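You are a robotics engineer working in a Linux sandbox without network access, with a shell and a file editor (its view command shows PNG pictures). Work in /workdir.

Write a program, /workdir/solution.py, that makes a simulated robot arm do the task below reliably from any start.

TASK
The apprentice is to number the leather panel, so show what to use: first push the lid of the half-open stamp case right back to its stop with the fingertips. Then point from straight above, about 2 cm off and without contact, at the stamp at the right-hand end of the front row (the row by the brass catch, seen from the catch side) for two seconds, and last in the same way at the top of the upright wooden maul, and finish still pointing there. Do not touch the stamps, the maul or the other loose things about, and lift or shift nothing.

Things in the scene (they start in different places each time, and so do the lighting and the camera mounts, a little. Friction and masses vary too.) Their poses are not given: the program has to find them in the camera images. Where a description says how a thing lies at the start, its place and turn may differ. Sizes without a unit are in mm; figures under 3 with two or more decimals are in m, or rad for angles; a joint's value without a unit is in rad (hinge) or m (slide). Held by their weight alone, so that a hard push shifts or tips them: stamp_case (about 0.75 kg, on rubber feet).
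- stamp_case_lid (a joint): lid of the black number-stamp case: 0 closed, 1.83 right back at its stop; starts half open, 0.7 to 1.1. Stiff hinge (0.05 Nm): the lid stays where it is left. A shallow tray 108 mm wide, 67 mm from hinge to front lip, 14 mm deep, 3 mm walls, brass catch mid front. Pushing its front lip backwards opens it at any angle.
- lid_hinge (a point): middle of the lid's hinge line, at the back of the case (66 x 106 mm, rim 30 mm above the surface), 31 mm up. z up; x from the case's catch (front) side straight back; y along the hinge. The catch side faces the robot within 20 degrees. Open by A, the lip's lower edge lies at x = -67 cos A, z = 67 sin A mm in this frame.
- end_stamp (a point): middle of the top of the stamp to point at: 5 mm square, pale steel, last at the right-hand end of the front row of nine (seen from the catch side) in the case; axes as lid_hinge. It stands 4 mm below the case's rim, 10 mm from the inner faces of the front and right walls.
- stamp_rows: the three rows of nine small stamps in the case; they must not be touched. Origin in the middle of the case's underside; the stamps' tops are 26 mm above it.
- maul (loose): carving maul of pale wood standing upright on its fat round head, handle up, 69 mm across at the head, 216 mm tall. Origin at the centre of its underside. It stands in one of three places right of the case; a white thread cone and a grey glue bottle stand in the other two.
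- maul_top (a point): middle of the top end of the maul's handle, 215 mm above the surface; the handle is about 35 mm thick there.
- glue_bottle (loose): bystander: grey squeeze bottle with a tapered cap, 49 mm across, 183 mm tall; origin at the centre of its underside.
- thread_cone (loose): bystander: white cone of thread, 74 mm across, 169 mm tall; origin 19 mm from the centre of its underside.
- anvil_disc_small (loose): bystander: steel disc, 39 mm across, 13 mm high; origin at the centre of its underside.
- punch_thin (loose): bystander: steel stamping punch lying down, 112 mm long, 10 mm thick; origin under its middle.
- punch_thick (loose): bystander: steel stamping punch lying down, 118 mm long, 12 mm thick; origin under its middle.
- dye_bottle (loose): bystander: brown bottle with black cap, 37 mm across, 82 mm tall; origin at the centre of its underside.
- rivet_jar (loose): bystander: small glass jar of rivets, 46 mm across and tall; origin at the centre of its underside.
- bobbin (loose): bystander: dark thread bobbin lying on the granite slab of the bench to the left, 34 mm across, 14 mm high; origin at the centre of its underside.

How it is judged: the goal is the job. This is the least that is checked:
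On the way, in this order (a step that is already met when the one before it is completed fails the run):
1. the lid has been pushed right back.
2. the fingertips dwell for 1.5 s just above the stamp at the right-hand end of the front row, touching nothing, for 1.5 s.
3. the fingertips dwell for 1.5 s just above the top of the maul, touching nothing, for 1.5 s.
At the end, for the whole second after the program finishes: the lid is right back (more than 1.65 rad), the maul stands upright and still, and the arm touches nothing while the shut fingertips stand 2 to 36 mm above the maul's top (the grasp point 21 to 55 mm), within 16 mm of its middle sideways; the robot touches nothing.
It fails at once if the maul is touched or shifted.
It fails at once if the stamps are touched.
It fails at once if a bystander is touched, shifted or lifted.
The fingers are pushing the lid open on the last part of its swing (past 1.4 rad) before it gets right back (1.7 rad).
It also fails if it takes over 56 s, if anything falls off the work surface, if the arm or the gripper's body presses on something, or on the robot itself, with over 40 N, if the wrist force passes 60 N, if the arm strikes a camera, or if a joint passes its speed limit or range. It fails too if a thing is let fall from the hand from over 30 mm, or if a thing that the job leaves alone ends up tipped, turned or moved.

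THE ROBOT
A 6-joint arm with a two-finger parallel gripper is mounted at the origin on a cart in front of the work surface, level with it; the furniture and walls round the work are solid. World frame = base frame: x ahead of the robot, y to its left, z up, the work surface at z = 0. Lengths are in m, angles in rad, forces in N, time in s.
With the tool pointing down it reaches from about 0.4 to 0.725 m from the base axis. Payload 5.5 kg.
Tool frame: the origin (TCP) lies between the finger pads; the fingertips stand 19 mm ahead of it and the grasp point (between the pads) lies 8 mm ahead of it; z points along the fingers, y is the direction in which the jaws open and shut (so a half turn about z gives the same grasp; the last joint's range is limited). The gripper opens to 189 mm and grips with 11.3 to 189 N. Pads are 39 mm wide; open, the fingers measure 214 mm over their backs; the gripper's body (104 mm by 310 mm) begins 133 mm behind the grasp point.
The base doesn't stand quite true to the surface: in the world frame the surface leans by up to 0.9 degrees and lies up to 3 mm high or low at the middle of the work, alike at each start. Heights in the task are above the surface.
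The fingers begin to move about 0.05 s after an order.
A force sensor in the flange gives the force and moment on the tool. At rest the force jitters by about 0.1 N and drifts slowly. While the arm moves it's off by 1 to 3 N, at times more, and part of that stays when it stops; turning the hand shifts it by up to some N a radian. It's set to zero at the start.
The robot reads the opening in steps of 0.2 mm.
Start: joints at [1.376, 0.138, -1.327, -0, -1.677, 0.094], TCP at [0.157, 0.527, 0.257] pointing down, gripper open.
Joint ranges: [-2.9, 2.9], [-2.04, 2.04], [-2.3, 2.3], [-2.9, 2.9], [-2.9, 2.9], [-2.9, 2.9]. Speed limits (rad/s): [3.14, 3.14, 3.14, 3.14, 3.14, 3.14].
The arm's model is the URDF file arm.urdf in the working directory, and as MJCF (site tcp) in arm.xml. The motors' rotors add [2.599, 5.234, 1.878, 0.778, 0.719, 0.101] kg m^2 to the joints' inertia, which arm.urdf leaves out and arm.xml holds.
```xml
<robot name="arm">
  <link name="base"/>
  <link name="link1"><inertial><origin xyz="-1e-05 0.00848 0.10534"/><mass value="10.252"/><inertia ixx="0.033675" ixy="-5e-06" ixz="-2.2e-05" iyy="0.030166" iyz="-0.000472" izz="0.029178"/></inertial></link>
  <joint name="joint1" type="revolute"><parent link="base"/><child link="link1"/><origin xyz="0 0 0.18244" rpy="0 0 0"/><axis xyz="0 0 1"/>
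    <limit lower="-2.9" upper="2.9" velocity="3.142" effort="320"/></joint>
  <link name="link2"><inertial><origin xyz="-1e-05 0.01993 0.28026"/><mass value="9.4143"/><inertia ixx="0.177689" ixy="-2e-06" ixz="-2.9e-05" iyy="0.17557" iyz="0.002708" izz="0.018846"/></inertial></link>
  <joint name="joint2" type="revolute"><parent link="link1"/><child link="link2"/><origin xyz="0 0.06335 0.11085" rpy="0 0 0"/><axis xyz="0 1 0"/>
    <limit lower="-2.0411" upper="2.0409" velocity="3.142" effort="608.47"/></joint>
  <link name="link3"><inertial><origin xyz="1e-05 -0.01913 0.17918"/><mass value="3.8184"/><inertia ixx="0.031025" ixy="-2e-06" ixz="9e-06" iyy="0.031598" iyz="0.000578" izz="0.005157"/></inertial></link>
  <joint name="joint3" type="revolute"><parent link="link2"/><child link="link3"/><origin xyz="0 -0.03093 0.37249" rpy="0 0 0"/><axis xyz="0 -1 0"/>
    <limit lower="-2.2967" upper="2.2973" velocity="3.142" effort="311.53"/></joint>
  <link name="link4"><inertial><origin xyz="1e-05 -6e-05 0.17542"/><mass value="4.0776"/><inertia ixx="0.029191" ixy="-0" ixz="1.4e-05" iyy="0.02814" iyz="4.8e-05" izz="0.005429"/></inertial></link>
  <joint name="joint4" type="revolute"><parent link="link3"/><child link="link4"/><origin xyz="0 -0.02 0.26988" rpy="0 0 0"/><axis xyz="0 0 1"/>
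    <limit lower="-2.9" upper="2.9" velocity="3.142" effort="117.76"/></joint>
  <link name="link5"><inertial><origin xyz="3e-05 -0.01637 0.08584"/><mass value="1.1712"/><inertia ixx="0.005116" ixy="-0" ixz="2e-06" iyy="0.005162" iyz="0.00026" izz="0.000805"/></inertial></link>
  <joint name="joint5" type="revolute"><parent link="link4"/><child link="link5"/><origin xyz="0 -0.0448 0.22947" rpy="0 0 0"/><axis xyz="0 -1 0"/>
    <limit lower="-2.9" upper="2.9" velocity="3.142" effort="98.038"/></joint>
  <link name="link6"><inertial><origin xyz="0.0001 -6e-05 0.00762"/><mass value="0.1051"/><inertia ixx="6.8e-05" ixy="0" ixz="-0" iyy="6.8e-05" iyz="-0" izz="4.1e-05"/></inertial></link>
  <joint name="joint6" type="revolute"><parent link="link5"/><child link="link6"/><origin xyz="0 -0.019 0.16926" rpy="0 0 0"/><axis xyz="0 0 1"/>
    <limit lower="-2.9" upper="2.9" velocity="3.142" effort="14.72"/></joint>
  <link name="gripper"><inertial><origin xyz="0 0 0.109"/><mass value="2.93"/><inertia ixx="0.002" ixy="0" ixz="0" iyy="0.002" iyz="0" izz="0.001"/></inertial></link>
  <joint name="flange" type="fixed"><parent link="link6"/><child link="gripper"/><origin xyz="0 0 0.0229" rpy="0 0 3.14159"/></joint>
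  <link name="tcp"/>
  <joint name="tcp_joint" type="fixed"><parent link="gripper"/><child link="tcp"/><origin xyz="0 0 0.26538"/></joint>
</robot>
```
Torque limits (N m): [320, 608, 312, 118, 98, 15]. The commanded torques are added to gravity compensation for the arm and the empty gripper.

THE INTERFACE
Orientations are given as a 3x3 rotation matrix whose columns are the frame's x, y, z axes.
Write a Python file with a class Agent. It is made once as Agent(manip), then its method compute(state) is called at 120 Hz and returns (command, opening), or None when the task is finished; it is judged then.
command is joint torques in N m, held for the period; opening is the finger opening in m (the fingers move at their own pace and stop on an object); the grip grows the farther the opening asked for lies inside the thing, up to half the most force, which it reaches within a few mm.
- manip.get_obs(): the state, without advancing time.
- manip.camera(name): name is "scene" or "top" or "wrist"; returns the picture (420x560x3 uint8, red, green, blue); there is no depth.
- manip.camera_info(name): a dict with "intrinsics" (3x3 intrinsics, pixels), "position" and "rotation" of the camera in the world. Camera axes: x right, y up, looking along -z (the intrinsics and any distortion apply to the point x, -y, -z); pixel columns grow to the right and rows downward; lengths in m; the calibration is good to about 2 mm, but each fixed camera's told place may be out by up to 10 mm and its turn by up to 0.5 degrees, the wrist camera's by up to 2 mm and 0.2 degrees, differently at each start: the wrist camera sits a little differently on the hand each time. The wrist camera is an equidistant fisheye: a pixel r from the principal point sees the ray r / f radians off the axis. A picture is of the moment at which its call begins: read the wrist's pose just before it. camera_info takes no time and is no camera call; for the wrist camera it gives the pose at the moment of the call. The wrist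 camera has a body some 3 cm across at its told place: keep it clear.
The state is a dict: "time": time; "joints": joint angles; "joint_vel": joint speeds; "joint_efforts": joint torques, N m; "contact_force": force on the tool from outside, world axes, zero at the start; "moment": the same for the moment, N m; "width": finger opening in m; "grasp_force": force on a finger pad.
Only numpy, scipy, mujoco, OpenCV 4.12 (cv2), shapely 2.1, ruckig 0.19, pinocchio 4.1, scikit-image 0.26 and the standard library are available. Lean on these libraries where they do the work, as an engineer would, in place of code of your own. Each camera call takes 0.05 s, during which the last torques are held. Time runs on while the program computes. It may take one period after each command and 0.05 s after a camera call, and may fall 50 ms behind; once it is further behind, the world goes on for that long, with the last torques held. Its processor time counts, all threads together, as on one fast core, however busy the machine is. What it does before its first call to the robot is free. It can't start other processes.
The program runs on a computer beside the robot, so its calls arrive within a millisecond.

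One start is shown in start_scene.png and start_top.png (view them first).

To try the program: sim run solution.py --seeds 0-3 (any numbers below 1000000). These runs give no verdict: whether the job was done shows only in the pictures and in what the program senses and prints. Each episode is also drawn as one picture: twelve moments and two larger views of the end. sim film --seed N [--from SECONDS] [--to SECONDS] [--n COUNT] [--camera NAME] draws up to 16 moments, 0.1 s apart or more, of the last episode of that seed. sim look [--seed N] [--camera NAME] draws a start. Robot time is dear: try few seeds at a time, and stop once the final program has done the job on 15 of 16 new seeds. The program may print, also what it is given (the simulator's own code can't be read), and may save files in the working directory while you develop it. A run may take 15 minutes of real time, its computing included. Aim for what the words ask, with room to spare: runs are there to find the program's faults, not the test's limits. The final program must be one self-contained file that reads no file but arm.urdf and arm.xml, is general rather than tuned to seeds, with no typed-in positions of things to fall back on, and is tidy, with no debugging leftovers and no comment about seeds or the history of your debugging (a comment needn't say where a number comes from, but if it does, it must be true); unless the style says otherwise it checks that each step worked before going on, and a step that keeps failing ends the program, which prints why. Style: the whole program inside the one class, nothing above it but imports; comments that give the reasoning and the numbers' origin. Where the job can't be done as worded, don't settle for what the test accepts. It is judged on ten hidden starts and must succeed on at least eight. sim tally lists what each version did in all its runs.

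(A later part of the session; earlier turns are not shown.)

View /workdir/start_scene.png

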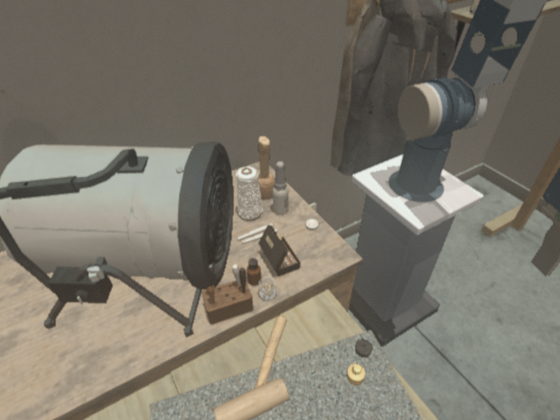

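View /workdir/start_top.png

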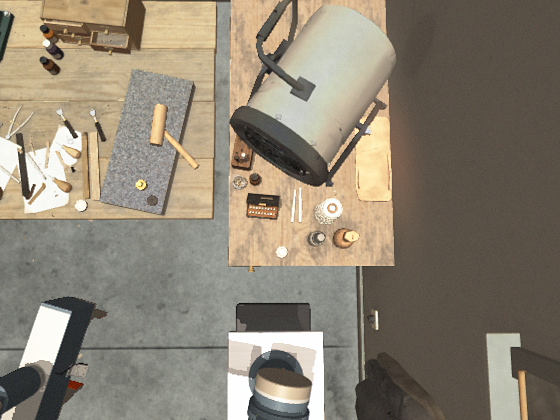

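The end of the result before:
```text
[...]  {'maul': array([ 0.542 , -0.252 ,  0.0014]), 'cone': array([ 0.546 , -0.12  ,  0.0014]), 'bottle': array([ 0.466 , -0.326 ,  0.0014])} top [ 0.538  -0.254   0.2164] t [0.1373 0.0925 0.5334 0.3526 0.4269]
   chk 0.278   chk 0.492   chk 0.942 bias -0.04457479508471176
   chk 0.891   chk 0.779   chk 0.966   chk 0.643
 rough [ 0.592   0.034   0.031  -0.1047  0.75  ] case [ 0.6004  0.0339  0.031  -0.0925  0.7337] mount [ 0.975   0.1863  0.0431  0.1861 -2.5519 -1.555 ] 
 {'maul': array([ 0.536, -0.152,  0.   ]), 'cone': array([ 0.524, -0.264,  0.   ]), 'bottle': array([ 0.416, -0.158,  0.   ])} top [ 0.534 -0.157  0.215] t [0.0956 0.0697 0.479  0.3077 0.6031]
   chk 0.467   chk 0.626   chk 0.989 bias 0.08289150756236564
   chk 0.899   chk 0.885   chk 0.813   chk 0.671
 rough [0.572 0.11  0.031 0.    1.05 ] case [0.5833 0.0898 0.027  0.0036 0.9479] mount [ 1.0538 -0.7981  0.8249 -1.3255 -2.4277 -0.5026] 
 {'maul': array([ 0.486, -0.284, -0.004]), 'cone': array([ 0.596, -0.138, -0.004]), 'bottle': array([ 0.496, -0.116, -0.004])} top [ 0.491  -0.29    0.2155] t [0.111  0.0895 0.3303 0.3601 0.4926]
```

View /tmp/a.png

View /tmp/b.png

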